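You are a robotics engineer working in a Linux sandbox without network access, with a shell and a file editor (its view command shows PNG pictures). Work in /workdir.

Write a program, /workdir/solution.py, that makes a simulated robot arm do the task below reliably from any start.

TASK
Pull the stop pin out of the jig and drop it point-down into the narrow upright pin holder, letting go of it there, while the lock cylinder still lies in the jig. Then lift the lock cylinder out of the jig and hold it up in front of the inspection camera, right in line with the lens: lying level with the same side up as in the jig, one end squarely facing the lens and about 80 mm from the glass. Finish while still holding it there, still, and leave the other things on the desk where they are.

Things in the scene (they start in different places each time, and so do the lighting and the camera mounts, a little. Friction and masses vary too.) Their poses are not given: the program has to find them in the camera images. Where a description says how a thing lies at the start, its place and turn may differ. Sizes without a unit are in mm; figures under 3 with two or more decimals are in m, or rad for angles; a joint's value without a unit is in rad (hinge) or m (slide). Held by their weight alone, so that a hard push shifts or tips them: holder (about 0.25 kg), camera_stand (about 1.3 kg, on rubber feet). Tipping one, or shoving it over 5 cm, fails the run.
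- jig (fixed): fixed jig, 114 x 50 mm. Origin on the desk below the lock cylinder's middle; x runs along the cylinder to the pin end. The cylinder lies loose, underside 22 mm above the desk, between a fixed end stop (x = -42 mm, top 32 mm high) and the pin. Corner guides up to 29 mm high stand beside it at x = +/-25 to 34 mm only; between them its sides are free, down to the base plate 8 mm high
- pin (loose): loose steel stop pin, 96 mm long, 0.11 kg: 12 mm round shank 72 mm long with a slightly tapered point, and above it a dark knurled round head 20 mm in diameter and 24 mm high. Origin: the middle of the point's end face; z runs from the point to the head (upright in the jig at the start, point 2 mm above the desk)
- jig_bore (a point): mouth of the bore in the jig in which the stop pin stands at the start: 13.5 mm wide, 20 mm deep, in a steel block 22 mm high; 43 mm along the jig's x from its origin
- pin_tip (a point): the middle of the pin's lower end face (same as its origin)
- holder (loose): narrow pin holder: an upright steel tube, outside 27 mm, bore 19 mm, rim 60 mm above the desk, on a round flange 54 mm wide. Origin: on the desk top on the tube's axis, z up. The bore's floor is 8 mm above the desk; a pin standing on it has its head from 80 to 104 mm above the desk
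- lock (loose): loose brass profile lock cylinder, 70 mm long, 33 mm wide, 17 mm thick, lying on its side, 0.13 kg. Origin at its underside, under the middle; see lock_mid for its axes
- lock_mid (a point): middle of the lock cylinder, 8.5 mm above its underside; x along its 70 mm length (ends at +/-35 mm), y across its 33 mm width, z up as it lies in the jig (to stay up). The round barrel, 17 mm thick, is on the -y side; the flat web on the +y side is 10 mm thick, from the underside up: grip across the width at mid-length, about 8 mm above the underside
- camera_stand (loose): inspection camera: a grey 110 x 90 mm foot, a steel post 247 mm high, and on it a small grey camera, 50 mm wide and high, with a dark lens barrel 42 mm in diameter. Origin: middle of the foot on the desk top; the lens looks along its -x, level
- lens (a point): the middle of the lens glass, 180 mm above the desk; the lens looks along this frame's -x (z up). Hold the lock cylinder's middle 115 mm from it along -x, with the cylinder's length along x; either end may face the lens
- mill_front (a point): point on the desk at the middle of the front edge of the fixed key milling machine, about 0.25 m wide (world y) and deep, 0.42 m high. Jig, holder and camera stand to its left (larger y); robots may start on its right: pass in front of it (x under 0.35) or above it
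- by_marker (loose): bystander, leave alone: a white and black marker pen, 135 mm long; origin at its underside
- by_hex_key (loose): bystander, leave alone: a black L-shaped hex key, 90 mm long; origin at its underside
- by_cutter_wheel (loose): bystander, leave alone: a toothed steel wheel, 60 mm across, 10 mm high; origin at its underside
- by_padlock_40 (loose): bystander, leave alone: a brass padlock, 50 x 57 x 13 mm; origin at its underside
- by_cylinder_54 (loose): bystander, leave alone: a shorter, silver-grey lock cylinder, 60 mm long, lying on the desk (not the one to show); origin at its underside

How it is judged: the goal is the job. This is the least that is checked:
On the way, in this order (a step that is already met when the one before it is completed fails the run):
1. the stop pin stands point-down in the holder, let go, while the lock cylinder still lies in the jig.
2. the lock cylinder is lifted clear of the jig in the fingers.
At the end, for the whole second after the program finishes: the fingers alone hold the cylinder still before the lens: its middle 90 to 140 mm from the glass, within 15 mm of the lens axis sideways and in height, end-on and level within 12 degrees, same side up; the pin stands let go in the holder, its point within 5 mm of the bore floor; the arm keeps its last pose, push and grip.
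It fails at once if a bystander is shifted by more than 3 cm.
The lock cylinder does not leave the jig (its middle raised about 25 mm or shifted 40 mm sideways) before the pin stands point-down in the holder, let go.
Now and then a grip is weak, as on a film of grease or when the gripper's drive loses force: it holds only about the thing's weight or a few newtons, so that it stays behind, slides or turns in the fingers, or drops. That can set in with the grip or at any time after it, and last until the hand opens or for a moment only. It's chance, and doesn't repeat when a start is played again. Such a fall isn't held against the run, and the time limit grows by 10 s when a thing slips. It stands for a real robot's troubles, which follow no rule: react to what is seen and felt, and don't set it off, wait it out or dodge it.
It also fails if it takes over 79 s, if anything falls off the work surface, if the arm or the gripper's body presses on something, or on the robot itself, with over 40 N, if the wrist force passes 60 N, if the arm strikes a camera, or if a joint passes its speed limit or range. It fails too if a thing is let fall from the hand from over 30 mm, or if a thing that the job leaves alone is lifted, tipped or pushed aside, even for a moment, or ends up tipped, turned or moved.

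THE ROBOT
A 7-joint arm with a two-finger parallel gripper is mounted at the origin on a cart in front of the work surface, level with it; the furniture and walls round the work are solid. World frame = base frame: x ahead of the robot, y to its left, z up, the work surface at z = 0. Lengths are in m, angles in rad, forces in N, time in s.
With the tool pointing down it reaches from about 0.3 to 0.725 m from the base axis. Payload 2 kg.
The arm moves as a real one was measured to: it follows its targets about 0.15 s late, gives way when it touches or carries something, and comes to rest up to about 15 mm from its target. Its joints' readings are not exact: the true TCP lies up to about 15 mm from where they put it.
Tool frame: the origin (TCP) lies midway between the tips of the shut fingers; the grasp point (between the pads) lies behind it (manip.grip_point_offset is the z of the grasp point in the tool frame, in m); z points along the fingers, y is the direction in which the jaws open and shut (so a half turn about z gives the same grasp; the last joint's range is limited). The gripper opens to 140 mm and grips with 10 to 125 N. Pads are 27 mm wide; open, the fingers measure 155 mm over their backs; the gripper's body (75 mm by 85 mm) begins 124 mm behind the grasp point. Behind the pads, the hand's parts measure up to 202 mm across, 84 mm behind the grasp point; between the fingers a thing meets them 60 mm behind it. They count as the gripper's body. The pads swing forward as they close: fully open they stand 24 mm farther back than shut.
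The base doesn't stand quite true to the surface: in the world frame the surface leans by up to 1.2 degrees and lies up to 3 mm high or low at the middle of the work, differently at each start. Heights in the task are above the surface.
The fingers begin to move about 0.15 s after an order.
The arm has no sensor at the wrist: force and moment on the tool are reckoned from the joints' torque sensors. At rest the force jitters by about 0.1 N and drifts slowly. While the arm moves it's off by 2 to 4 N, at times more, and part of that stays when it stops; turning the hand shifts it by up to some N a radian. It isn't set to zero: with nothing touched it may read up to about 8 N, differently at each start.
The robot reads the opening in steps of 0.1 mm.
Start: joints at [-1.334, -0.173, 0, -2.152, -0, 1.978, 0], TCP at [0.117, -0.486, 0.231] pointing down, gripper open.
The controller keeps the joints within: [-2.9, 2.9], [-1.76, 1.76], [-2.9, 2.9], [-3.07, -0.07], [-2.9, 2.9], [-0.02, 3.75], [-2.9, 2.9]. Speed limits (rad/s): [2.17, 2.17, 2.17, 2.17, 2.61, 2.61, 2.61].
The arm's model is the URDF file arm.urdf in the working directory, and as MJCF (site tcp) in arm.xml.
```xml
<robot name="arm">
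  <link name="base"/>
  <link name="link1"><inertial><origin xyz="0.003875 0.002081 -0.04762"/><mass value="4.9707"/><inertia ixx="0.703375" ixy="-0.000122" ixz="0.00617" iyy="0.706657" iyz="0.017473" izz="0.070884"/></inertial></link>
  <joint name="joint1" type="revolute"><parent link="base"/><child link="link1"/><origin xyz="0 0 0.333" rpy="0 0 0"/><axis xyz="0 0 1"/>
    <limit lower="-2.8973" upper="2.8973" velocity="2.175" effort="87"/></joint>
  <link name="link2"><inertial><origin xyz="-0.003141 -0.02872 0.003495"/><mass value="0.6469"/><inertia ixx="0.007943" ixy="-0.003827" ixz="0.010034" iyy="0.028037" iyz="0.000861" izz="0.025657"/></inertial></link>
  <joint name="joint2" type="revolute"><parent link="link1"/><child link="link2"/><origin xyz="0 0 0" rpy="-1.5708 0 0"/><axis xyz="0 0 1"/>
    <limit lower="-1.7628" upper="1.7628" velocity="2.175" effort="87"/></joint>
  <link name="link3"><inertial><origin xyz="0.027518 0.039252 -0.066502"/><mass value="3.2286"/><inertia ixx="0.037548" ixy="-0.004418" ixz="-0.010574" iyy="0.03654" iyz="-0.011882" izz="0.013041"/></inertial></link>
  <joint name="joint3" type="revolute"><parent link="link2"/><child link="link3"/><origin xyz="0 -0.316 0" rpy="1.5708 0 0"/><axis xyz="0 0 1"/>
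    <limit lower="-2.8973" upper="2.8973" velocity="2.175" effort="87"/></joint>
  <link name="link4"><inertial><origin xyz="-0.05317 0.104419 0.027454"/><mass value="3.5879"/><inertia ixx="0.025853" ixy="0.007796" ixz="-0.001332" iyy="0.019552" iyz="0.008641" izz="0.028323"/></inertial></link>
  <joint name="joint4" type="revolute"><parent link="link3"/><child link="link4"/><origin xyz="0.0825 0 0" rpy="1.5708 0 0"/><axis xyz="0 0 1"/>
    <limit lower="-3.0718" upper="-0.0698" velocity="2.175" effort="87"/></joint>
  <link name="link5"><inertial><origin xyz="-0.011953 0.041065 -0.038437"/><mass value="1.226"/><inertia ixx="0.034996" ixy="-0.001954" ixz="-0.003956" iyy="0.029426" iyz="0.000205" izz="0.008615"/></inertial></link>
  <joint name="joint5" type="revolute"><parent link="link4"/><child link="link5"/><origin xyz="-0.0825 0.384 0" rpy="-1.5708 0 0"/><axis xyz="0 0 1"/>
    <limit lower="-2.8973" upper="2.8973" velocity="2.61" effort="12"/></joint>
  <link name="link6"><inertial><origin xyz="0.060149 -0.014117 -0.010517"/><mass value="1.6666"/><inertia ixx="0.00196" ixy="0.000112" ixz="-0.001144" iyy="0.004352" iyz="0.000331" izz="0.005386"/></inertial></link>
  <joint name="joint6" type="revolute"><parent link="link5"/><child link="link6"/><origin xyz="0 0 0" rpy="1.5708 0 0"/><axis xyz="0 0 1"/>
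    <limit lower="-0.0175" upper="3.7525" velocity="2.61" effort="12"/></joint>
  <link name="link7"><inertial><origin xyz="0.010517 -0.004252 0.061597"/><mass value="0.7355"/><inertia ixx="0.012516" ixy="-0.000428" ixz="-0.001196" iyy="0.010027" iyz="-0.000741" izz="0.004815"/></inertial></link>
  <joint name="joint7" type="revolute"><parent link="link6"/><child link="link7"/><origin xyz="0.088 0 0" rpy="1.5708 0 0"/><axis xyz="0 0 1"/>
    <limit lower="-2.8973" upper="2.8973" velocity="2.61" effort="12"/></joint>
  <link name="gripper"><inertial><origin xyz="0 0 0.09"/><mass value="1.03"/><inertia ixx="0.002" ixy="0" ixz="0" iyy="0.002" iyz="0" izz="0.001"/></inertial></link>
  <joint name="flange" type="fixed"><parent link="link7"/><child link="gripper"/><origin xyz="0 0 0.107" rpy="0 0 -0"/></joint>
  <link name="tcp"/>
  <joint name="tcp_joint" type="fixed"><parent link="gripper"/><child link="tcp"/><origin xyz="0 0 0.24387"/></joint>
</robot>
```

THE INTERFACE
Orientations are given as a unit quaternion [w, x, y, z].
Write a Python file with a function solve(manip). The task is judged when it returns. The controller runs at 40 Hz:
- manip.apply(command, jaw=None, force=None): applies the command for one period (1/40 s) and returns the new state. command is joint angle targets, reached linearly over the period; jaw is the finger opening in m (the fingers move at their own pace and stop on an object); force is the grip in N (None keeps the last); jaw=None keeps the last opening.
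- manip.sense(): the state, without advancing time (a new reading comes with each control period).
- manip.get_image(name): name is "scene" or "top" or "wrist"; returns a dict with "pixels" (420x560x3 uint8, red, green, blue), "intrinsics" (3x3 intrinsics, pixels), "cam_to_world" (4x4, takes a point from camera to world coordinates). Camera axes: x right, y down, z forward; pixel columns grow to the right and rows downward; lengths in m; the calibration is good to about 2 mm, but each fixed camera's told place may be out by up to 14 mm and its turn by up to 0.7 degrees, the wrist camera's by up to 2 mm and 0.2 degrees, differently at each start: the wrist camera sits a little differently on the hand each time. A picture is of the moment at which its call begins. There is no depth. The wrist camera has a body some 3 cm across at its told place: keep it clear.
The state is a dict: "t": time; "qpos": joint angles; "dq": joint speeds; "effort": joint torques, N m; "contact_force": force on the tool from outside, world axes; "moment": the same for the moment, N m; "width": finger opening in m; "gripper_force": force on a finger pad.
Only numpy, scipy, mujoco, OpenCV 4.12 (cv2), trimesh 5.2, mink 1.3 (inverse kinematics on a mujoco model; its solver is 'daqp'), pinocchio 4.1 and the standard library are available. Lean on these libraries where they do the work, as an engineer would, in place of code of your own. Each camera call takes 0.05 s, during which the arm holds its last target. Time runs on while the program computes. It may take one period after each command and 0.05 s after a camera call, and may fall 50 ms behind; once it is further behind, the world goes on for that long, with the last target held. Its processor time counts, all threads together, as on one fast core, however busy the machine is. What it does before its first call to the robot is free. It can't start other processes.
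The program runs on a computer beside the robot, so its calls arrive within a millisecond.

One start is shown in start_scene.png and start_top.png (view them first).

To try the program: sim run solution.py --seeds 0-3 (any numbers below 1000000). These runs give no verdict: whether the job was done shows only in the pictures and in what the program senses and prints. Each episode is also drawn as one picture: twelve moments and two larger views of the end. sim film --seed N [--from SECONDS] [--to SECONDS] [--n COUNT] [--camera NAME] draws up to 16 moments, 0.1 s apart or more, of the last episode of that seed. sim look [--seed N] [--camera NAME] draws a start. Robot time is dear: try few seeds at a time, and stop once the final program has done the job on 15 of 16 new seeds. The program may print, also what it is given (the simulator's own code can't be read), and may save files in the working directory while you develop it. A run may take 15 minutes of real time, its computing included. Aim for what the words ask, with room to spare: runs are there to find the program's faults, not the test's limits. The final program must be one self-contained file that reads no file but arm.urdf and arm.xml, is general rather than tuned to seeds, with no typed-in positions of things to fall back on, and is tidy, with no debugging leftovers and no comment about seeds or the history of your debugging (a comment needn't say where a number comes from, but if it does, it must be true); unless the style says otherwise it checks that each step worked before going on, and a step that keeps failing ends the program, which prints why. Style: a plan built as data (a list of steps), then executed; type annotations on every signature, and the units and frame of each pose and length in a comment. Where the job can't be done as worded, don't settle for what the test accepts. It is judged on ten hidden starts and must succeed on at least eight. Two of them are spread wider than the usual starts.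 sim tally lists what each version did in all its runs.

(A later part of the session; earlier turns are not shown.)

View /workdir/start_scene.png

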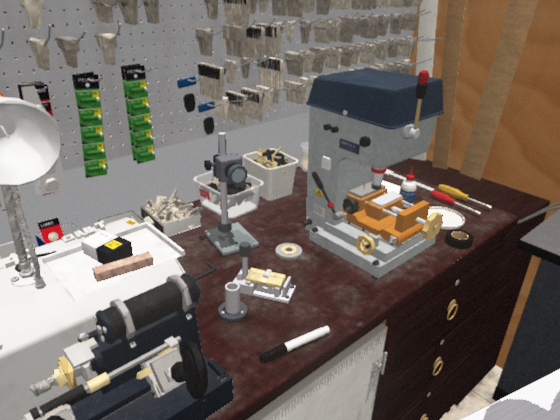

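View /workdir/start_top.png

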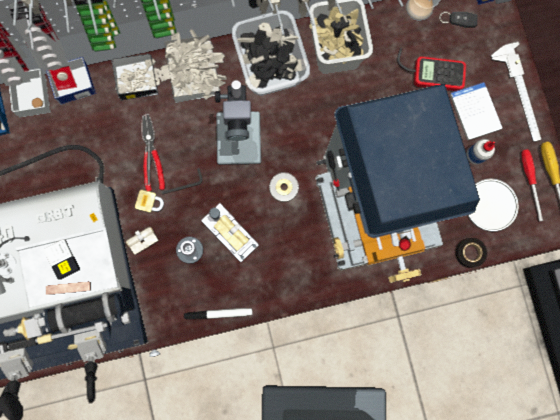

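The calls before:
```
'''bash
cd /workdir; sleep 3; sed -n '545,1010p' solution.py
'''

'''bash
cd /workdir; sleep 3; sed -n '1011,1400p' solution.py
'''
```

```text
    PERIOD = 0.025  # s
    JOINT_SPEED = 1.4  # rad/s, highest planned
    JAW_SPEED = 0.09  # m/s
    # The drives act as springs and dampers on each joint (per rad) and on the flange (per m, per rad).
    STIFFNESS = np.array([47.0, 25.0, 47.0, 26.0, 48.0, 16.0, 23.0]), 815.0, 34.0
    DAMPING = np.array([5.2, 6.4, 6.0, 5.3, 3.6, 0.85, 2.6]), 35.0, 4.3
    FRICTION = np.array([0.9, 1.23, 0.76, 0.9, 1.28, 0.96, 1.05])  # N m
    SAG = 4.0  # N of the hand's weight that the drives do not hold up

    def __init__(self, manip: Any, kinematics: Kinematics, estimate: Estimate) -> None:
        self.manip, self.kinematics, self.estimate = manip, kinematics, estimate
        self.wanted = deque([self.readings] * 5, maxlen=5)  # rad, as readings; the newest last
        self.trim = np.zeros(7)  # N m, builds up until a stuck joint moves

    @property
    def readings(self) -> Array:
        return np.array(self.manip.sense()["qpos"])

    @property
    def opening(self) -> float:
        return float(self.manip.sense()["width"])

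    @property
    def squeeze(self) -> float:
        """Force on a finger pad (N)."""
        return float(self.manip.sense()["gripper_force"])

    @property
    def force(self) -> Array:
        """Force on the tool (N, world axes), not zeroed."""
        return np.array(self.manip.sense()["contact_force"])

    @property
    def tool(self) -> Pose:
        """Where the tool is (world frame)."""
        return self.kinematics.tool(self.readings + self.estimate.joint_errors)

    @property
    def planned(self) -> Array:
        """True joint angles (rad) from which the next move starts."""
        return self.wanted[-1] + self.estimate.joint_errors

    def _tick(self, wanted: Array, creep: bool = True, **gripper: float) -> None:
        """One control period towards `wanted` (rad, as readings). Without `creep`, friction may hold the joints."""
        state = self.manip.sense()
        self.wanted.append(wanted)
        shift, turn = self.kinematics.flange_jacobians(state["qpos"])
        stiffness, damping = (np.diag(joint) + linear * shift.T @ shift + angular * turn.T @ turn
                              for joint, linear, angular in (self.STIFFNESS, self.DAMPING))
        speeds = np.diff(self.wanted, axis=0) / self.PERIOD  # rad/s
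        error = self.wanted[0] - state["qpos"]  # rad, against the order that is taking effect now
        coming = creep * (error + 0.075 * (speeds[0] - state["dq"]))  # rad, when this order will take effect
        self.trim += self.PERIOD * (0.9 * np.tanh(coming / 0.0014) - 1.0 * self.trim)
        torque = (0.85 * damping @ speeds[-1] + self.SAG * shift[2] + self.trim
                  + 0.9 * self.FRICTION * np.tanh(speeds[-1] / 0.0034 + coming / 0.0012))
        self.manip.apply(wanted + 0.6 * coming + np.linalg.solve(stiffness, torque), **gripper)

    def home_in(self, point: Array, tolerance: float) -> None:
        """Wait, for at most 1 s, until `point` (m, tool frame) rests within `tolerance` (m) of its place, seen from above."""
        place, calm = carry(self.kinematics.tool(self.planned), point), 0  # m, world frame
        for _ in range(round(1.0 / self.PERIOD)):
            calm = calm + 1 if np.linalg.norm((carry(self.tool, point) - place)[:2]) < tolerance else 0
            if calm == 3:
                break
            self._tick(self.wanted[-1])
        self.stand_still(0)

    def stand_still(self, duration: float) -> None:
        """Let friction hold the joints for `duration` (s)."""
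        for _ in range(max(1, round(duration / self.PERIOD))):
            self._tick(self.wanted[-1], creep=False)

    def yield_here(self) -> None:
        """Take the place where the arm is as the place where it should be."""
        self.wanted.extend([self.readings] * 5)
        self.stand_still(0)

    def move(self, target: Pose, speed: float = 0.45, rest: float = 0.3, until: Callable[[], bool] = bool) -> bool:
        """Move straight to `target` (world frame) at up to `speed` (m/s); True if `until` stopped the move."""
        distance = np.linalg.norm(target[:3, 3] - self.kinematics.tool(self.planned)[:3, 3])  # m
        path = self.kinematics.line(self.planned, target) - self.estimate.joint_errors
        legs = np.abs(np.diff(path, axis=0)).max(axis=1) / self.JOINT_SPEED  # s, at full speed
        clock = np.r_[0, np.cumsum(np.maximum(legs, distance / speed / len(legs)) + 1e-6)]
        duration = max(1.875 * clock[-1], 0.35 + 2.2 * np.sqrt(distance))  # s, for a minimum-jerk profile
        spline = CubicSpline(clock / clock[-1], path)
        times = np.arange(self.PERIOD, duration + rest + self.PERIOD, self.PERIOD)  # s
        for u in np.minimum(times / duration, 1.0):
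            self._tick(spline(u ** 3 * (10 - 15 * u + 6 * u * u)))
            if until():
                self.yield_here()
                return True
        self.stand_still(0)
        return False

    def lower(self, target: Pose, speed: float, push: float) -> bool:
        """Move down to `target` (world frame) at up to `speed` (m/s); True if `push` (N) from below stopped it."""
        idle, recent = self.force[2], deque([0.0] * 2, maxlen=2)  # N

        def touching() -> bool:
            recent.append(self.force[2] - idle)
            return min(recent) > push

        return self.move(target, speed, until=touching)

    def set_jaws(self, opening: float) -> None:
        """Drive the fingers gently to `opening` (m), or until they stop on something."""
        start = self.opening
        for jaw in np.linspace(start, opening, 2 + int(abs(opening - start) / (self.JAW_SPEED * self.PERIOD))):
            if opening < start and self.squeeze > GRIP / 2:
                break
            self.preset_jaws(jaw)
        self.preset_jaws(opening)
        self.stand_still(0.25)

    def preset_jaws(self, opening: float) -> None:
        """Start the fingers towards `opening` (m) without waiting for them."""
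        self._tick(self.wanted[-1], creep=False, jaw=opening, force=GRIP)


# ------------------------------------------------------------------------------------- the job

SEEN = 0.45  # least score of a thing that counts as seen in the open
GLIMPSED = 0.28  # the same for a thing that is partly hidden, or whose place is already known
LOOK_OPENING = 0.100  # m: leaves the wrist camera a view between the fingers
PAD_HALF_WIDTH = 0.0135  # m
# A lying pin is gripped with the hand leaning this much (rad); leaning it the other way then stands the pin up.
STANDING_UP_LEANS = (0.75, 0.6, 0.45)
CLEAR_HEIGHT = 0.135  # m, world z of the TCP: over the pin, wherever it stands
# World frame: the TCP's way round the mill, in front of it. On the right, the arm is out of the top camera's way.
RIGHT_OF_MILL, LEFT_OF_MILL = hand_down((0.30, -0.12, 0.30), -0.3), hand_down((0.31, 0.20, 0.30), 0.4)


class Item(NamedTuple):
    """A thing that the fingers take."""
    name: str
    shape: Shape
    handle: tuple[float, float, float]  # m, own frame: the point to have between the pads
    width: float  # m, at the handle
    opening: float  # m between the fingers before gripping and after letting go
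    depth: float  # m, how far the fingertips should reach past the handle
    in_jig: Pose  # jig frame
    lying: Pose  # frame on the desk under its middle, with x along it: how it lies after a fall
    length_axis: int  # of its own frame


STOP_PIN = Item("pin", PIN, handle=(0, 0, 0.084), width=0.020, opening=0.044, depth=0.020,
                in_jig=PIN_IN_JIG, lying=pose((-0.048, 0, 0.0057), pitch=1.512), length_axis=2)
CYLINDER = Item("lock cylinder", LOCK, handle=(0, 0, -0.001), width=0.033, opening=0.056, depth=0.015,
                in_jig=LOCK_IN_JIG, lying=pose((0, 0, 0.0085)), length_axis=0)
# Ways to take them after a fall, with the fingers only just open, the better ones first.
FALLEN_PIN = STOP_PIN._replace(opening=0.032)
FALLEN_PIN_HOLDS = [STOP_PIN._replace(handle=(0, 0, z), width=0.012, opening=0.024) for z in (0.054, 0.03)] + [FALLEN_PIN]
FALLEN_LOCK_HOLDS = [CYLINDER._replace(handle=(x, 0, -0.001), opening=0.046) for x in (0, 0.018, -0.018)]


class Option(NamedTuple):
    """One way to do something."""
    stops: list[tuple[Pose, float]]  # tool pose (world frame) and finger opening (m) at the end of each move
    cost: float  # m of clearance worth giving up to avoid it


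def standing_pin(views: Sequence[View], upright: Pose, lean: float) -> Match:
    """The pin, by its head, where it stands within `lean` (rad) of the world pose `upright`."""
    leans = itertools.product(np.linspace(-lean, lean, 9), repeat=2)
    guesses = [moved(upright, (0, 0, 0), (x, y, 0)) for x, y in leans if np.hypot(x, y) < 1.1 * lean]
    return best_fit(views, PIN_HEAD, guesses, loose(0.0005, 0.001, 0.02, 0))


def pin_stands(views: Sequence[View], upright: Pose, lean: float) -> bool:
    """Whether every view shows the head of such a pin; to one view alone, the holder's rim can look like it."""
    at = standing_pin(views, upright, lean).pose
    core = carry(at, (PIN_HEAD.points + STOP_PIN.handle) / 2)  # m, world frame
    return all(view.is_dark_grey(core) and view.slide(PIN_HEAD, at, 1).score > GLIMPSED for view in views)


def lock_grain(view: View, at: Pose) -> Array:
    """The brass's mottling on the upper face of the lock cylinder at a world pose; 0 near shadow edges and the cam."""
    x, y = np.meshgrid(np.linspace(-0.033, 0.033, 133), np.linspace(-0.015, 0.015, 61))  # m, its own frame
    z = np.sqrt(np.maximum(0.003 ** 2, 0.0085 ** 2 - (y + 0.008) ** 2))
    shade = np.log(view.sample(view.colours, view.project(carry(at, np.dstack([x, y, z]))))[..., 0] + 5)
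    even = (cv2.morphologyEx(shade, cv2.MORPH_GRADIENT, np.ones((5, 5))) < 0.17) & (np.abs(x) > 0.006)
    even = cv2.erode(np.uint8(even), np.ones((9, 9)))
    grain = (cv2.GaussianBlur(shade, (0, 0), 0.7) - cv2.GaussianBlur(shade, (0, 0), 3.5)) * even
    profile = grain.sum(axis=1, keepdims=True) / (even.sum(axis=1, keepdims=True) + 1)
    return np.clip(grain - profile, -0.015, 0.015) * even


def over_jig(point: Array) -> bool:
    """Whether a point (m, jig frame) lies over the jig's base plate."""
    return bool(abs(point[0]) < 0.06 and abs(point[1]) < 0.027)


def squared_up(item: Item, held: Pose) -> Pose:
    """The item's pose (tool frame) once the closing pads have centred it and turned it flat against them."""
    length = held[:3, item.length_axis]
    turned = moved(held, (0, 0, 0), np.cross(length, unit(length * (1, 0, 1))))
    return moved(turned, carry(held, item.handle) * (1, 0, 1) - carry(turned, item.handle))


class Job:
    """What is known about the scene, and the actions that the plan's steps are made of."""

    def __init__(self, manip: Any) -> None:
        self.manip = manip
        self.kinematics = Kinematics()
        self.estimate = Estimate(self.kinematics)
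        self.arm = Arm(manip, self.kinematics, self.estimate)
        self.first_top = self.shoot("top")
        self.mill = np.eye(4)  # world frame
        self.resting = np.eye(4)  # jig frame: where the item now being handled last lay
        self.held = np.eye(4)  # tool frame: that item in the fingers
        self.touched: set[str] = set()  # names of the items that the fingers have reached for
        self.blocked: set[tuple[float, float, float]] = set()  # handles that the fingers could not get down to
        self.pin_placed = False
        self.grain_in_jig: Array | None = None  # of the lock cylinder's upper face

    # -- looking

    def shoot(self, name: str) -> Shot:
        readings, blockers = self.arm.readings, hand_blockers(self.arm.tool, self.arm.opening)
        image = self.manip.get_image(name)
        camera = self.estimate.camera(name, image["cam_to_world"], readings)
        return Shot(name, image, readings, View(image, camera, blockers))

    def views(self, *names: str) -> list[View]:
        return [self.shoot(name).view for name in names]

    def sight(self, shot: Shot, name: str, shape: Shape, window: int) -> bool:
        """Look for the jig, holder or stand within `window` px of where it should be, and learn from it."""
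        match = shot.view.find(shape, [self.estimate.thing(name)], window, loose(0.03, 0.03, 0.03, 0.05))
        believed = match.score > SEEN and self.estimate.learn(name, match, shot)
        shot.view.camera = self.estimate.camera(shot.name, shot.image["cam_to_world"], shot.readings)
        return believed

    def sight_all(self, shot: Shot, window: int) -> list[str]:
        """Names of the things that were sighted within `window` px."""
        shapes = {"jig": JIG_WITH_PIN, "holder": HOLDER, "stand": STAND}
        return [name for name, shape in shapes.items() if self.sight(shot, name, shape, window)]

    def find_mill(self, guesses: Iterable[Pose]) -> None:
        """Locate the mill, near one of the guesses (world frame), in the first top picture."""
        top = self.first_top
        top.view.camera = self.estimate.camera("top", top.image["cam_to_world"], top.readings)
        match = top.view.find(HOOD, guesses, 27, loose(0.02, 0, 0, 0.1))
        if match.score < SEEN:
            raise StepFailed("the top camera does not show the mill")
        self.mill = match.pose

    def rest_pose(self) -> Pose:
        """Where the item now being handled last lay (world frame)."""
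        return self.estimate.thing("jig") @ self.resting

    def set_rest_pose(self, at: Pose) -> None:
        """Note the world pose at which the item lies."""
        self.resting = np.linalg.inv(self.estimate.thing("jig")) @ at

    # -- choosing ways

    def clearance(self, joints: Array, opening: float, frames: dict[str, Pose]) -> float:
        """Least gap (m) between the arm and the desk or a keep-out box; `frames` take world points to each thing."""
        middles, radii = self.kinematics.spheres(joints, opening)
        gaps = [middles[:, 2]]
        for name, boxes in KEEP_OUT.items():
            points = carry(frames[name], middles)
            low, high = np.array(boxes).transpose(1, 0, 2)[:, :, None] / 1000
            outside = np.maximum(low - points, points - high)
            gaps.extend(np.linalg.norm(np.maximum(outside, 0), axis=2) + np.minimum(outside.max(axis=2), 0))
        return float(np.min(np.array(gaps) - radii))

    def choose(self, options: Iterable[Option], room: float = 0.025) -> list[Pose]:
        """The tool poses of the reachable option that best trades its cost against clearances under `room` (m)."""
        frames = {name: np.linalg.inv(self.mill if name == "mill" else self.estimate.thing(name)) for name in KEEP_OUT}
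        best, least = [], np.inf
        for option in sorted(options, key=lambda o: o.cost):
            joints, cost = self.arm.planned, option.cost
            for target, opening in option.stops:
                if cost >= least:
                    break
                try:
                    path = self.kinematics.line(joints, target)
                except StepFailed:
                    cost = np.inf
                    break
                joints, gaps = path[-1], [self.clearance(q, opening, frames) for q in path]
                # The keep-out boxes are generous, so a short move may graze them; a wide sweep may not.
                sweep = np.abs(path[-1] - path[0]).max() > 1.0
                limit = max(-0.012, min(0.012, gaps[0] - 0.005, gaps[-1] - 0.005)) if sweep else -0.012  # m
                gap = min(room, *gaps[1:])
                cost += (room - gap) ** 2 / room if gap > limit else np.inf
            if cost < least:
                best, least = [target for target, _ in option.stops], cost
        if not best:
            raise StepFailed("the arm has no clear way to get there")
        return best

    # -- getting to know the scene

    def survey(self) -> None:
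        """Find jig, holder, stand and mill anywhere on the desk ahead, in the fixed cameras."""
        self.first_top = self.shoot("top")
        view, freedom = self.first_top.view, loose(0.01, 0, 0.01, 0.1)
        rounds = [view.slide(HOLDER, guess, 15) for guess in grid((0.3, 0.7), (0.05, 0.5), 0.05, 0)]
        steel_rounds = [m.pose for m in rounds if m.score > GLIMPSED  # the cutter wheel has a brass hub
                        and np.percentile(view.yellowness(carry(m.pose, HOLDER.points)), 80) < 25]
        found = {
            "jig": view.find(JIG_WITH_PIN, grid((0.35, 0.65), (0.1, 0.5), 0.1, 1.35), 27, freedom),
            "holder": view.find(HOLDER, steel_rounds, 4, freedom),
            "stand": view.find(STAND, grid((0.55, 0.85), (0.1, 0.5), 0.1, 0.75), 27, freedom),
        }
        for name, match in found.items():
            if match.score < SEEN:
                raise StepFailed(f"the top camera does not show the {name}")
            self.estimate.put(name, match.pose)
        self.sight_all(self.first_top, 4)
        self.sight_all(self.shoot("scene"), 30)
        self.find_mill(grid((0.5, 0.7), (-0.1, 0.1), 0.1, 0.6))

    def pass_mill(self) -> None:
        self.arm.preset_jaws(LOOK_OPENING)
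        if self.arm.tool[1, 3] < RIGHT_OF_MILL[1, 3]:
            self.arm.move(RIGHT_OF_MILL, 0.6, rest=0)
        self.arm.move(LEFT_OF_MILL, 0.6, rest=0.1)
        if np.linalg.norm(self.arm.tool[:3, 3] - LEFT_OF_MILL[:3, 3]) > 0.03:
            raise StepFailed("the arm did not follow")

    def look_over_desk(self) -> None:
        """A first wrist picture, with the hand turned well aside so that the joints' errors can be told apart."""
        middle = (self.estimate.thing("jig")[:3, 3] + self.estimate.thing("holder")[:3, 3]) / 2  # m, world frame
        options = [Option([(hand_down(middle + (-back, aside, 0.2), 1.3), LOOK_OPENING)], 0.1 * (aside + back))
                   for aside in (0.04, 0.08, 0.12) for back in (0, 0.05, 0.1)]  # m along world y and -x
        self.arm.move(*self.choose(options, 0.05))
        if not self.sight_all(self.shoot("wrist"), 50):
            raise StepFailed("the wrist camera shows neither jig nor holder")

    def look_at_stand(self) -> None:
        lens = self.estimate.thing("stand") @ LENS
        facing = hand_down((-0.12, 0.008, 0.07), 0, -0.35)  # lens frame
        options = [Option([(lens @ pose(yaw=yaw) @ facing, LOOK_OPENING)], 0.01 * abs(yaw))
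                   for yaw in np.arange(-1.2, 0.5, 0.2)]
        self.arm.move(*self.choose(options, 0.035))
        if "stand" not in self.sight_all(self.shoot("wrist"), 25):
            raise StepFailed("the wrist camera does not show the stand")
        self.find_mill([self.estimate.desk() @ pose((*self.mill[:2, 3], 0), heading(self.mill[:3, 0]))])

    # -- handling either item

    def locate(self, item: Item, in_place: Callable[[Sequence[View]], bool]) -> None:
        """Unless `in_place` sees the item where it belongs, move the arm out of the way and search the desk for it."""
        self.resting = item.in_jig
        if item.name not in self.touched or in_place(self.views("wrist", "scene")):
            return
        for stop in (LEFT_OF_MILL, RIGHT_OF_MILL):
            self.arm.move(stop, 0.6, rest=0)
        top, scene = self.shoot("top"), self.shoot("scene")
        self.arm.move(LEFT_OF_MILL, 0.6, rest=0)
        if not self.pin_placed:
            self.estimate.loosen("holder")
            for shot in (top, scene):
                self.sight(shot, "holder", HOLDER, 15)
        if not in_place([top.view, scene.view]):
            self.set_rest_pose(self.search(item, top.view, scene.view))

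    def search(self, item: Item, top: View, scene: View) -> Pose:
        """World pose of a fallen item, looked for where the top picture has changed since the start."""
        top.keep_changes(self.first_top.view)
        desk, area = self.estimate.desk(), ((0.4, 0.7), (0.12, 0.42), 0.15)  # m, world frame
        flat = [top.slide(item.shape, desk @ spot @ item.lying, 40) for spot in grid(*area, np.pi)]
        starts = [(match, item.lying) for match in sorted(flat, key=lambda m: -m.score)[:5]]
        if item is STOP_PIN:
            upright = max((top.slide(PIN_HEAD, desk @ spot, 40) for spot in grid(*area, 0)), key=lambda m: m.score)
            starts.append((upright, np.eye(4)))
        fits = []
        for match, attitude in starts:  # it may lie on something, or lean against it
            spot = match.pose @ np.linalg.inv(attitude)  # world frame
            nearer = unit(top.camera[:3, 3] - spot[:3, 3])
            guesses = [moved(spot, height * nearer, slope * spot[:3, 1]) @ attitude
                       for height in np.arange(0, 0.045, 0.007) for slope in np.arange(-0.6, 0.7, 0.15)
                       if abs(slope) < 0.01 + 30 * height]
            fits.append(best_fit([top, scene], item.shape, guesses, loose(0.005, 0.001, 0.03, 0.1)))
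        found = max(fits, key=lambda m: m.score)
        if score([top], item.shape, found.pose) < GLIMPSED:
            raise StepFailed(f"the top camera does not show where the {item.name} fell")
        return self.settled_lock(found.pose, top) if item is CYLINDER else found.pose

    def settled_lock(self, at: Pose, top: View) -> Pose:
        """A fallen lock cylinder's world pose, put right where its silhouette leaves doubt."""
        barrel, web = top.yellowness(carry(at, [(0, -0.01, 0.005), (0, 0.01, 0.005)]))  # m, its own frame
        if barrel > web:  # at mid-length the web is brass, while the barrel has a grey cam
            at = at @ pose(yaw=np.pi)
        flat = self.estimate.desk() @ pose((*at[:2, 3], 0), heading(at[:3, 0])) @ CYLINDER.lying
        return flat if at[2, 3] - flat[2, 3] < 0.006 and np.linalg.norm(turn_between(at, flat)) < 0.08 else at

    def bare_desk(self, points: Array) -> Array:
        """How far (px, first top picture) each point (m, world frame) lies from anything but the reddish desk."""
        top = self.first_top.view
        room = cv2.distanceTransform(np.uint8(top.colours[..., 1] > 0.2 * top.colours[..., 0]), cv2.DIST_L2, 3)
        return top.sample(room, top.project(points)[:, None])

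    def finger_room(self, hold: Item) -> float:
        """The share of the fingers' footprint beside the resting item that is bare desk; -1 if they were stopped there."""
        if hold.handle in self.blocked:
            return -1.0
        at = self.rest_pose()
        beside = pose(carry(at, hold.handle), heading(at[:3, hold.length_axis]))  # world frame
        footprint = [(x, side * (hold.opening / 2 + y), 0)  # m, in that frame
                     for x in np.linspace(-0.016, 0.016, 5) for y in (0, 0.006, 0.012) for side in (1, -1)]
        return float(np.mean(self.bare_desk(carry(beside, footprint)) > 0))

    def grasp(self, item: Item, yaw: float, pitch: float, roll: float = 0.0) -> Pose:
        """Tool pose (world frame) that takes the resting item as deep as the desk or the jig's plate allows.

        The hand's angles are in rad, in the jig's frame.
        """
        handle = carry(self.resting, item.handle)  # m, jig frame
        floor = 0.002  # m, jig frame: how low the fingers may go
        if over_jig(handle):
            floor = 0.013 if abs(handle[0]) < 0.007 else 0.031  # between the corner guides, or over them
        # How far (m) the lowest corner of the open fingers lies below the TCP.
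        corner = PAD_HALF_WIDTH * abs(np.sin(pitch)) + (item.opening / 2 + 0.004) * abs(np.sin(roll))
        depth = np.clip((handle[2] - floor - corner) / np.cos(pitch), -0.003, item.depth)
        return self.estimate.thing("jig") @ hand_down(handle, yaw, pitch) @ pose(roll=roll) @ pose((0, 0, depth))

    def take(self, item: Item, above: Pose, grasp: Pose, standoff: float) -> None:
        """From `above`, look at the resting item from `standoff` (m) over `grasp` (world poses); go down and grip."""
        in_jig = np.allclose(self.resting, item.in_jig)
        self.touched.add(item.name)
        self.arm.preset_jaws(item.opening)
        tool = self.arm.tool
        if np.linalg.norm((tool - grasp)[:2, 3]) > 0.02 or np.linalg.norm(turn_between(tool, grasp)) > 0.2:
            self.arm.move(above, rest=0)
        self.arm.move(moved(grasp, standoff * UP))
        expected, wrist = self.rest_pose(), self.shoot("wrist")
        if not in_jig:
            guesses = [moved(expected, (0, 0, 0), yaw * UP) for yaw in np.arange(-0.3, 0.31, 0.075)]
            seen = wrist.view.find(item.shape, guesses, 30, loose(0.005, 0.002, 0.005, 0.05)).pose
            ray = unit((seen - wrist.view.camera)[:3, 3])  # one picture says little about the distance along it
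            seen = moved(seen, ray * (ray @ (carry(expected, item.handle) - carry(seen, item.handle))))
            match = fit([wrist.view], item.shape, seen, loose(0.0005, 0.0005, 0.005, 0.02))
        elif item is STOP_PIN:
            self.sight(wrist, "jig", JIG_WITH_PIN, 15)
            match = standing_pin([wrist.view], self.rest_pose(), 0.08)
        else:
            self.sight(wrist, "jig", JIG, 15)
            match = wrist.view.find(LOCK, [self.rest_pose()], 8, loose(0.003, 0.0005, 0.003, 0.05))
        if match.score < GLIMPSED:
            raise Lost(f"the wrist camera does not show the {item.name}")
        if not (in_jig and item is STOP_PIN):  # there the bore, not the leaning head, is the place to grip
            self.set_rest_pose(match.pose)
        if item.shape is LOCK:
            self.check_lock_face(wrist.view, match.pose)
        was, now = (carry(at, item.handle) for at in (expected, self.rest_pose()))  # m, world frame
        grasp = pose(now, turn_between(expected, self.rest_pose())[2]) @ pose(-was) @ grasp
        if self.arm.lower(grasp, 0.08 if in_jig else 0.05, 7):
            if self.arm.tool[2, 3] - grasp[2, 3] > 0.005:
                self.blocked.add(item.handle)
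                raise Lost(f"the fingers met something on the way down to the {item.name}")
            self.arm.move(moved(self.arm.tool, 0.002 * UP))
        self.held = squared_up(item, np.linalg.inv(self.arm.tool) @ match.pose)
        self.arm.set_jaws(0)
        self.arm.yield_here()
        if not self.holding(item):
            raise Lost(f"the fingers closed to {1000 * self.arm.opening:.0f} mm, so they missed the {item.name}")
        if self.weak():
            raise Lost(f"the fingers press the {item.name} with only {self.arm.squeeze:.0f} N")

    def weak(self) -> bool:
```

```text
        return self.arm.squeeze < 0.6 * GRIP

    def holding(self, item: Item) -> bool:
        return 0.35 * item.width < self.arm.opening < item.width + 0.008  # the fingers flex by some mm

    def carry_to(self, item: Item, target: Pose, speed: float, rest: float = 0.3) -> None:
        """Move the tool to `target` (world frame) at up to `speed` (m/s), stopping if the item drops."""
        if self.arm.move(target, speed, rest, until=lambda: not self.holding(item)):
            raise Lost(f"the {item.name} slipped out of the fingers")

    def see_held(self, item: Item) -> Pose:
        """Measure the item in the fingers (tool frame); it may have slid down the pads or swung between them."""
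        if not self.holding(item):
            raise Lost(f"the {item.name} slipped out of the fingers")
        tool, handle = self.arm.tool, carry(self.held, item.handle)  # handle: m, tool frame
        views = wrist, scene = self.views("wrist", "scene")
        x, y, z = tool[:3, :3].T
        lever = (tool @ self.held)[:3, 3] - carry(tool, handle)  # m, world frame
        freedom = np.array([np.r_[0.0005 * axis, 0, 0, 0] for axis in (x, y, z)]
                           + [np.r_[np.cross(turn, lever), turn] for turn in (0.004 * x, 0.01 * y, 0.01 * z)])
        steady = fit([wrist], item.shape, tool @ self.held, freedom).pose
        # The scene camera knows the hand's place only to some 2 mm: that much disagreement is its own.
        error = (fit([scene], item.shape, steady, loose(0.001, 0.001, 0, 0)).pose - steady)[:3, 3]
        scene.camera = moved(scene.camera, -np.clip(error, -0.002, 0.002))
        swung = [tool @ pose(handle, 0, swing) @ pose(-handle) @ self.held for swing in np.arange(-0.9, 0.91, 0.09)]
        slid = [moved(at, -drop * UP) for at in swung for drop in np.arange(0, item.depth + 0.01, 0.004)]
        slipped = best_fit(views, item.shape, slid, 3 * freedom)
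        return np.linalg.inv(tool) @ (slipped.pose if slipped.score > score(views, item.shape, steady) + 0.06 else steady)

    def grip_failing(self, item: Item, seen: Pose) -> bool:
        """Whether the grip feels weak or the item, as `seen` (tool frame), has moved in it."""
        slide = np.linalg.norm(carry(seen, item.handle) - carry(self.held, item.handle))  # m
        if slide > 0.004 or abs(turn_between(self.held, seen)[1]) > 0.09:
            self.held = seen
            return True
        return self.weak()

    def put_down(self, item: Item) -> None:
        """Set the item down at its rest pose and let go of it, so that it can be gripped afresh."""
        rest, options = self.rest_pose(), []
        for share in (1.0, 0.5, 0.0):  # how much of the item's swing in the fingers the hand makes up for
            tool = rest @ np.linalg.inv(self.held)
            swing = turn_between(tool, self.arm.tool) @ tool[:3, 1]  # rad
            tool = tool @ pose(pitch=(1 - share) * swing)
            tool = moved(tool, rest[:3, 3] - (tool @ self.held)[:3, 3])
            height = np.clip(self.arm.tool[2, 3] - tool[2, 3], 0, 0.115)  # m
            options.append(Option([(moved(tool, height * UP), item.width), (tool, item.opening)], 0.02 * (1 - share)))
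        above, down = self.choose(options, 0.01)
        if np.linalg.norm(self.arm.tool[:3, 3] - above[:3, 3]) > 0.003:
            self.carry_to(item, above, 0.35)
        self.arm.lower(moved(down, -0.001 * UP), 0.12, 7)
        self.arm.set_jaws(item.opening)

    def lift(self, item: Item, height: float) -> None:
        """Raise the gripped item by `height` (m), having checked after the first bit that it comes along."""
        start = self.arm.tool
        up = self.estimate.desk()[:3, 2]
        self.carry_to(item, moved(start, 0.01 * up), 0.1)
        if self.arm.tool[2, 3] - start[2, 3] < 0.005:
            self.arm.move(start)
            raise Lost(f"the {item.name} is caught on something")
        if self.grip_failing(item, self.see_held(item)):
            self.put_down(item)
            raise Lost(f"the {item.name} does not come up with the fingers")
        self.carry_to(item, moved(start, height * up), 0.25, rest=0)

    def lay_clear(self, item: Item, attitudes: Sequence[Pose]) -> None:
        """Put the gripped item on the barest spot of the desk, in one of the `attitudes` (that spot's frame)."""
        desk, lifted = self.estimate.desk(), moved(self.arm.tool, 0.12 * UP)  # world frame
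        places = [desk @ spot @ at for spot in grid((0.44, 0.64), (0.12, 0.42), 0.02, 0) for at in attitudes]
        room = self.bare_desk(np.vstack([carry(at, item.shape.points[::12]) for at in places]))
        barest = np.argsort(-room.reshape(len(places), -1).min(axis=1))[:100:2]
        tools = [places[i] @ np.linalg.inv(self.held) for i in barest]  # world frame
        *_, down = self.choose(
            Option([(lifted, item.width), (moved(tool, 0.1 * UP), item.width), (tool, item.opening)], 0.002 * rank)
            for rank, tool in enumerate(tools))
        self.lift(item, 0.12)
        self.set_rest_pose(down @ self.held)
        self.put_down(item)
        self.blocked.clear()
        self.back_off(item)

    def back_off(self, item: Item) -> None:
        """Open the fingers and raise them clear of everything but the stand."""
        if self.arm.squeeze > 1.0 or self.arm.opening < item.width + 0.003:
            self.arm.set_jaws(max(item.opening, self.arm.opening + 0.016))
        if self.arm.tool[2, 3] < CLEAR_HEIGHT - 0.005:
            self.arm.move(moved(self.arm.tool, (CLEAR_HEIGHT - self.arm.tool[2, 3]) * UP), 0.25)

    # -- the pin

    def pin_in_holder(self, views: Sequence[View]) -> bool:
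        self.pin_placed = pin_stands(views, self.estimate.thing("holder") @ PIN_IN_HOLDER, 0.1)
        return self.pin_placed

    def find_pin(self) -> None:
        self.back_off(STOP_PIN)
        self.locate(STOP_PIN, lambda views: pin_stands(views, self.rest_pose(), 0.08) or self.pin_in_holder(views))

    def over_holder(self, tool: Pose, held: Pose, height: float) -> Pose:
        """The world pose nearest `tool` with the pin (`held`, tool frame) upright, `height` (m) up the holder's axis."""
        holder = self.estimate.thing("holder")
        turn = Rotation.align_vectors([holder[:3, 2]], [(tool @ held)[:3, 2]])[0].as_rotvec()
        tool = moved(tool, (0, 0, 0), turn * (np.linalg.norm(turn) > 0.035))
        return moved(tool, carry(holder, (0, 0, height)) - (tool @ held)[:3, 3])

    def pin_grasps(self, hold: Item, ways: Iterable[tuple[float, float, float]], rise: float) -> list[Pose]:
        """Tool poses (world frame) `rise` (m) above and at the pin, for the best yaw, pitch (rad, jig frame) and cost."""
        grasps = [(self.grasp(hold, yaw, pitch), cost) for yaw, pitch, cost in ways]
        return self.choose(Option([(moved(grasp, rise * UP), hold.opening), (grasp, hold.opening)], cost)
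                           for grasp, cost in grasps)

    def lying_pin_grasps(self, hold: Item, leans: Sequence[float]) -> list[Pose]:
        """The same for a lying pin, the fingers leaning towards its point by one of `leans` (rad), best the first."""
        axis = self.resting[:3, 2]  # jig frame
        ways = [(heading(side * axis), side * lean, cost + 0.03 * abs(lean - leans[0])) for lean in leans
                for side, cost in ((1, 0.0), (-1, 0.02))]  # best with the point on the wrist camera's side
        return self.pin_grasps(hold, ways, 0.13)

    def pin_is_upright(self) -> bool:
        return bool(self.resting[2, 2] > 0.9)

    def pin_is_handy(self) -> bool:
        """Whether the pin is placed, or can be gripped so that the hand can stand it up."""
        if self.pin_placed or self.pin_is_upright():
            return True
        try:
            return self.finger_room(FALLEN_PIN) > 0.9 and bool(self.lying_pin_grasps(FALLEN_PIN, STANDING_UP_LEANS))
        except StepFailed:
            return False

    def lay_pin_clear(self) -> None:
        """Move a pin that fell awkwardly to a bare part of the desk, with its head towards the robot."""
        hold = max(FALLEN_PIN_HOLDS, key=self.finger_room)
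        self.take(hold, *self.lying_pin_grasps(hold, (0.0, -0.25, 0.25, -0.5)), 0.04)
        self.lay_clear(hold, [pose(yaw=yaw) @ hold.lying for yaw in (3.0, 4.3)])

    def grip_pin(self) -> None:
        if self.pin_is_upright():  # any yaw will do; best the one that keeps the wrist's bulges off the mill
            slim = heading(self.mill[:3, 0]) + 0.3 - heading(self.estimate.thing("jig")[:3, 0])
            ways = [(slim + turn, pitch, 0.005 * abs(turn) + 0.03 * abs(pitch))
                    for turn in np.arange(-2.0, 1.7, 0.2) for pitch in (0, -0.2, -0.4)]
            self.take(STOP_PIN, *self.pin_grasps(STOP_PIN, ways, 0.075), 0.05)
        else:
            self.take(FALLEN_PIN, *self.lying_pin_grasps(FALLEN_PIN, STANDING_UP_LEANS), 0.04)

    def lift_pin(self) -> None:
        self.lift(STOP_PIN, 0.085 if self.pin_is_upright() else 0.14)

    def carry_pin(self) -> None:
        """Bring the pin just beyond the holder, where the wrist camera sees both apart, and measure them."""
        options = []
        for spin in np.arange(-3.0, 3.1, 0.3):
            turned = moved(self.kinematics.tool(self.arm.planned), (0, 0, 0), spin * UP)
            over, down = (self.over_holder(turned, self.held, height) for height in (PIN_CARRY_HEIGHT, 0.008))
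            beyond = moved(over, 0.028 * np.cross(UP, over[:3, 1]))
            stops = [(beyond, STOP_PIN.width), (over, STOP_PIN.width), (down, STOP_PIN.opening)]
            options.append(Option(stops, 0.005 * abs(spin)))
        self.carry_to(STOP_PIN, self.choose(options)[0], 0.3)
        if not any(self.sight(self.shoot(camera), "holder", HOLDER, 20) for camera in ("wrist", "scene")):
            self.estimate.loosen("holder")
            raise StepFailed("the cameras do not show the holder where it was")
        self.held = self.see_held(STOP_PIN)

    def insert_pin(self) -> None:
        over = self.over_holder(self.arm.tool, self.held, PIN_CARRY_HEIGHT)
        self.carry_to(STOP_PIN, over, 0.08, rest=0.15)
        self.arm.home_in(self.held[:3, 3], 0.0008)
        self.arm.lower(self.over_holder(over, self.held, PIN_IN_HOLDER[2, 3] - 0.003), 0.08, 6)
        if not self.holding(STOP_PIN):
            raise Lost("the pin slipped out of the fingers")
        height = (np.linalg.inv(self.estimate.thing("holder")) @ self.arm.tool @ self.held)[2, 3]  # m, holder frame
        if height > RIM_HEIGHT - 0.02:
            self.carry_to(STOP_PIN, over, 0.1)
            self.estimate.loosen("holder")
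            raise StepFailed("the pin met the holder's rim")

    def release_pin(self) -> None:
        self.back_off(STOP_PIN)
        if self.pin_in_holder(self.views("wrist", "scene")):
            return
        jig = self.estimate.thing("jig")  # the hand may hide the pin: look again with it over the jig
        self.arm.move(*self.choose(Option([(jig @ hand_down((0, aside, 0.16), 0), STOP_PIN.opening)], 0.1 * aside)
                                   for aside in (0, 0.03, 0.06)))
        if not self.pin_in_holder(self.views("scene")):
            raise Lost("the cameras do not show the pin standing in the holder")

    # -- the lock cylinder

    def lock_in_jig(self, views: Sequence[View]) -> bool:
        match = fit(views, LOCK, self.rest_pose(), loose(0.001, 0.0005, 0.005, 0.02))
        return bool(match.score > SEEN and np.linalg.norm((match.pose - self.rest_pose())[:3, 3]) < 0.004)

    def find_lock(self) -> None:
        self.back_off(CYLINDER)
        self.locate(CYLINDER, self.lock_in_jig)

    def check_lock_face(self, view: View, at: Pose) -> None:
        """The two faces are alike in shape, so the grain must tell which is up (`at`: world frame)."""
        grain = lock_grain(view, at)
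        if self.grain_in_jig is None:
            self.grain_in_jig = grain
        if np.sum(self.grain_in_jig * grain[:, ::-1]) > np.sum(self.grain_in_jig * grain):
            raise StepFailed("the lock cylinder has fallen upside down and cannot be shown the right way up")

    def on_show(self, held: Pose) -> Pose:
        """Tool pose (world frame) that shows the lock cylinder (`held`, tool frame) to the lens."""
        end = pose(yaw=0 if held[0, 0] > 0 else np.pi)
        return self.estimate.thing("stand") @ ON_SHOW @ end @ np.linalg.inv(held)

    def lock_grasps(self, hold: Item) -> list[Pose]:
        """Tool poses (world frame) above and at the cylinder; the hand leans only to keep off the mill, here or at the lens."""
        options, axis = [], self.resting[:3, 0]  # axis: jig frame
        for side, pitch, roll in itertools.product((1, -1), (0, -0.2, -0.35, -0.5, 0.2), (0, -0.07, -0.14, -0.2)):
            grasp = self.grasp(hold, heading(side * axis), pitch, roll)
            above = moved(grasp, (CLEAR_HEIGHT - grasp[2, 3]) * UP)
            shown = self.on_show(np.linalg.inv(grasp) @ self.rest_pose())
            stops = [(above, hold.opening), (grasp, hold.opening), (above, hold.width), (shown, hold.width)]
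            options.append(Option(stops, 0.02 * abs(pitch) + roll ** 2 + 0.1 * (grasp[0, 0] < 0)))
        return self.choose(options)[:2]

    def grip_lock(self) -> None:
        if over_jig(self.resting[:3, 3]):  # keep the fingers between the corner guides
            along = float(np.clip(-self.resting[0, 3] * self.resting[0, 0], -0.02, 0.02))  # m, the cylinder's frame
            hold = CYLINDER._replace(handle=(along, *CYLINDER.handle[1:]))
        else:
            hold = max(FALLEN_LOCK_HOLDS, key=self.finger_room)
        try:
            above, grasp = self.lock_grasps(hold)
        except StepFailed:
            self.blocked.add(hold.handle)
            raise
        self.take(hold, above, grasp, 0.04)

    def lift_lock(self) -> None:
        self.lift(CYLINDER, CLEAR_HEIGHT - self.arm.tool[2, 3])

    def show_lock(self) -> None:
        (target,) = self.choose([Option([(self.on_show(self.held), CYLINDER.width)], 0)])
        wanted = target @ self.held  # world frame
        self.carry_to(CYLINDER, target, 0.25)
        self.arm.home_in(self.held[:3, 3], 0.001)
        first = self.see_held(CYLINDER)
        failing = self.grip_failing(CYLINDER, first)
        if not failing:
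            self.arm.stand_still(0.4)
            second = self.see_held(CYLINDER)
            creep = np.abs(carry(second, LOCK.points) - carry(first, LOCK.points)).max()  # m
            recognised = score(self.views("wrist"), LOCK, self.arm.tool @ second) > GLIMPSED
            failing = self.grip_failing(CYLINDER, second) or creep > 0.0012 or not recognised
        if failing:
            self.put_down(CYLINDER)
            raise Lost("the lock cylinder did not sit firmly in the fingers")
        at = self.arm.tool @ self.held
        if np.linalg.norm(at[:3, 3] - wanted[:3, 3]) > 0.004 or np.linalg.norm(turn_between(at, wanted)) > 0.06:
            raise StepFailed("the lock cylinder is not in line with the lens")


def grid(xs: tuple[float, float], ys: tuple[float, float], step: float, yaw: float) -> list[Pose]:
    """Poses on the desk every `step` between bounds (m, world frame), each turned every way within +/- `yaw` (rad)."""
    spots = itertools.product(*(np.arange(low, high + step / 2, step) for low, high in (xs, ys)))
    return [moved(np.eye(4), (x, y, 0), turn * UP) for x, y in spots for turn in np.arange(-yaw, yaw + 0.01, 0.15)]


# ------------------------------------------------------------------------------------ the plan

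class Step(NamedTuple):
    name: str
    action: Callable[[Job], None]  # raises StepFailed unless its check passes
    if_failed: str  # the step to go on from when the check fails
    if_lost: str = ""  # the same when the item is gone
    skip: Callable[[Job], bool] | None = None


def pin_placed(job: Job) -> bool:
    return job.pin_placed


PLAN = [
    Step("survey", Job.survey, "survey"),
    Step("pass mill", Job.pass_mill, "pass mill"),
    Step("look over desk", Job.look_over_desk, "look over desk"),
    Step("look at stand", Job.look_at_stand, "look over desk"),
    Step("find pin", Job.find_pin, "find pin"),
    Step("lay pin clear", Job.lay_pin_clear, "find pin", "find pin", Job.pin_is_handy),
    Step("grip pin", Job.grip_pin, "find pin", "find pin", pin_placed),
    Step("lift pin", Job.lift_pin, "find pin", "find pin", pin_placed),
    Step("carry pin", Job.carry_pin, "carry pin", "find pin", pin_placed),
    Step("insert pin", Job.insert_pin, "carry pin", "find pin", pin_placed),
    Step("release pin", Job.release_pin, "find pin", "find pin", pin_placed),
    Step("find lock", Job.find_lock, "find lock"),
    Step("grip lock", Job.grip_lock, "grip lock", "find lock"),
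    Step("lift lock", Job.lift_lock, "find lock", "find lock"),
    Step("show lock", Job.show_lock, "show lock", "find lock"),
]
TRIES = 4  # of any one step


def execute(plan: Sequence[Step], job: Job) -> None:
    """Run the steps in order, going back where one fails, until the plan ends or a step keeps failing."""
    names, failures, index = [step.name for step in plan], Counter(), 0
    while index < len(plan):
        step, index = plan[index], index + 1
        if step.skip and step.skip(job):
            continue
        print(f"{job.manip.sense()['t']:5.1f} s  {step.name}")
        try:
            step.action(job)
        except StepFailed as failure:
            failures[step.name] += 1
            if failures[step.name] == TRIES:
                print(f"Giving up: '{step.name}' failed {TRIES} times; {failure}.")
                return
            print(f"'{step.name}' failed: {failure}.")
            index = names.index(step.if_lost if isinstance(failure, Lost) else step.if_failed)
    print("Done: the pin is in its holder and the lock cylinder is before the lens.")


def solve(manip: Any) -> None:
    execute(PLAN, Job(manip))
```

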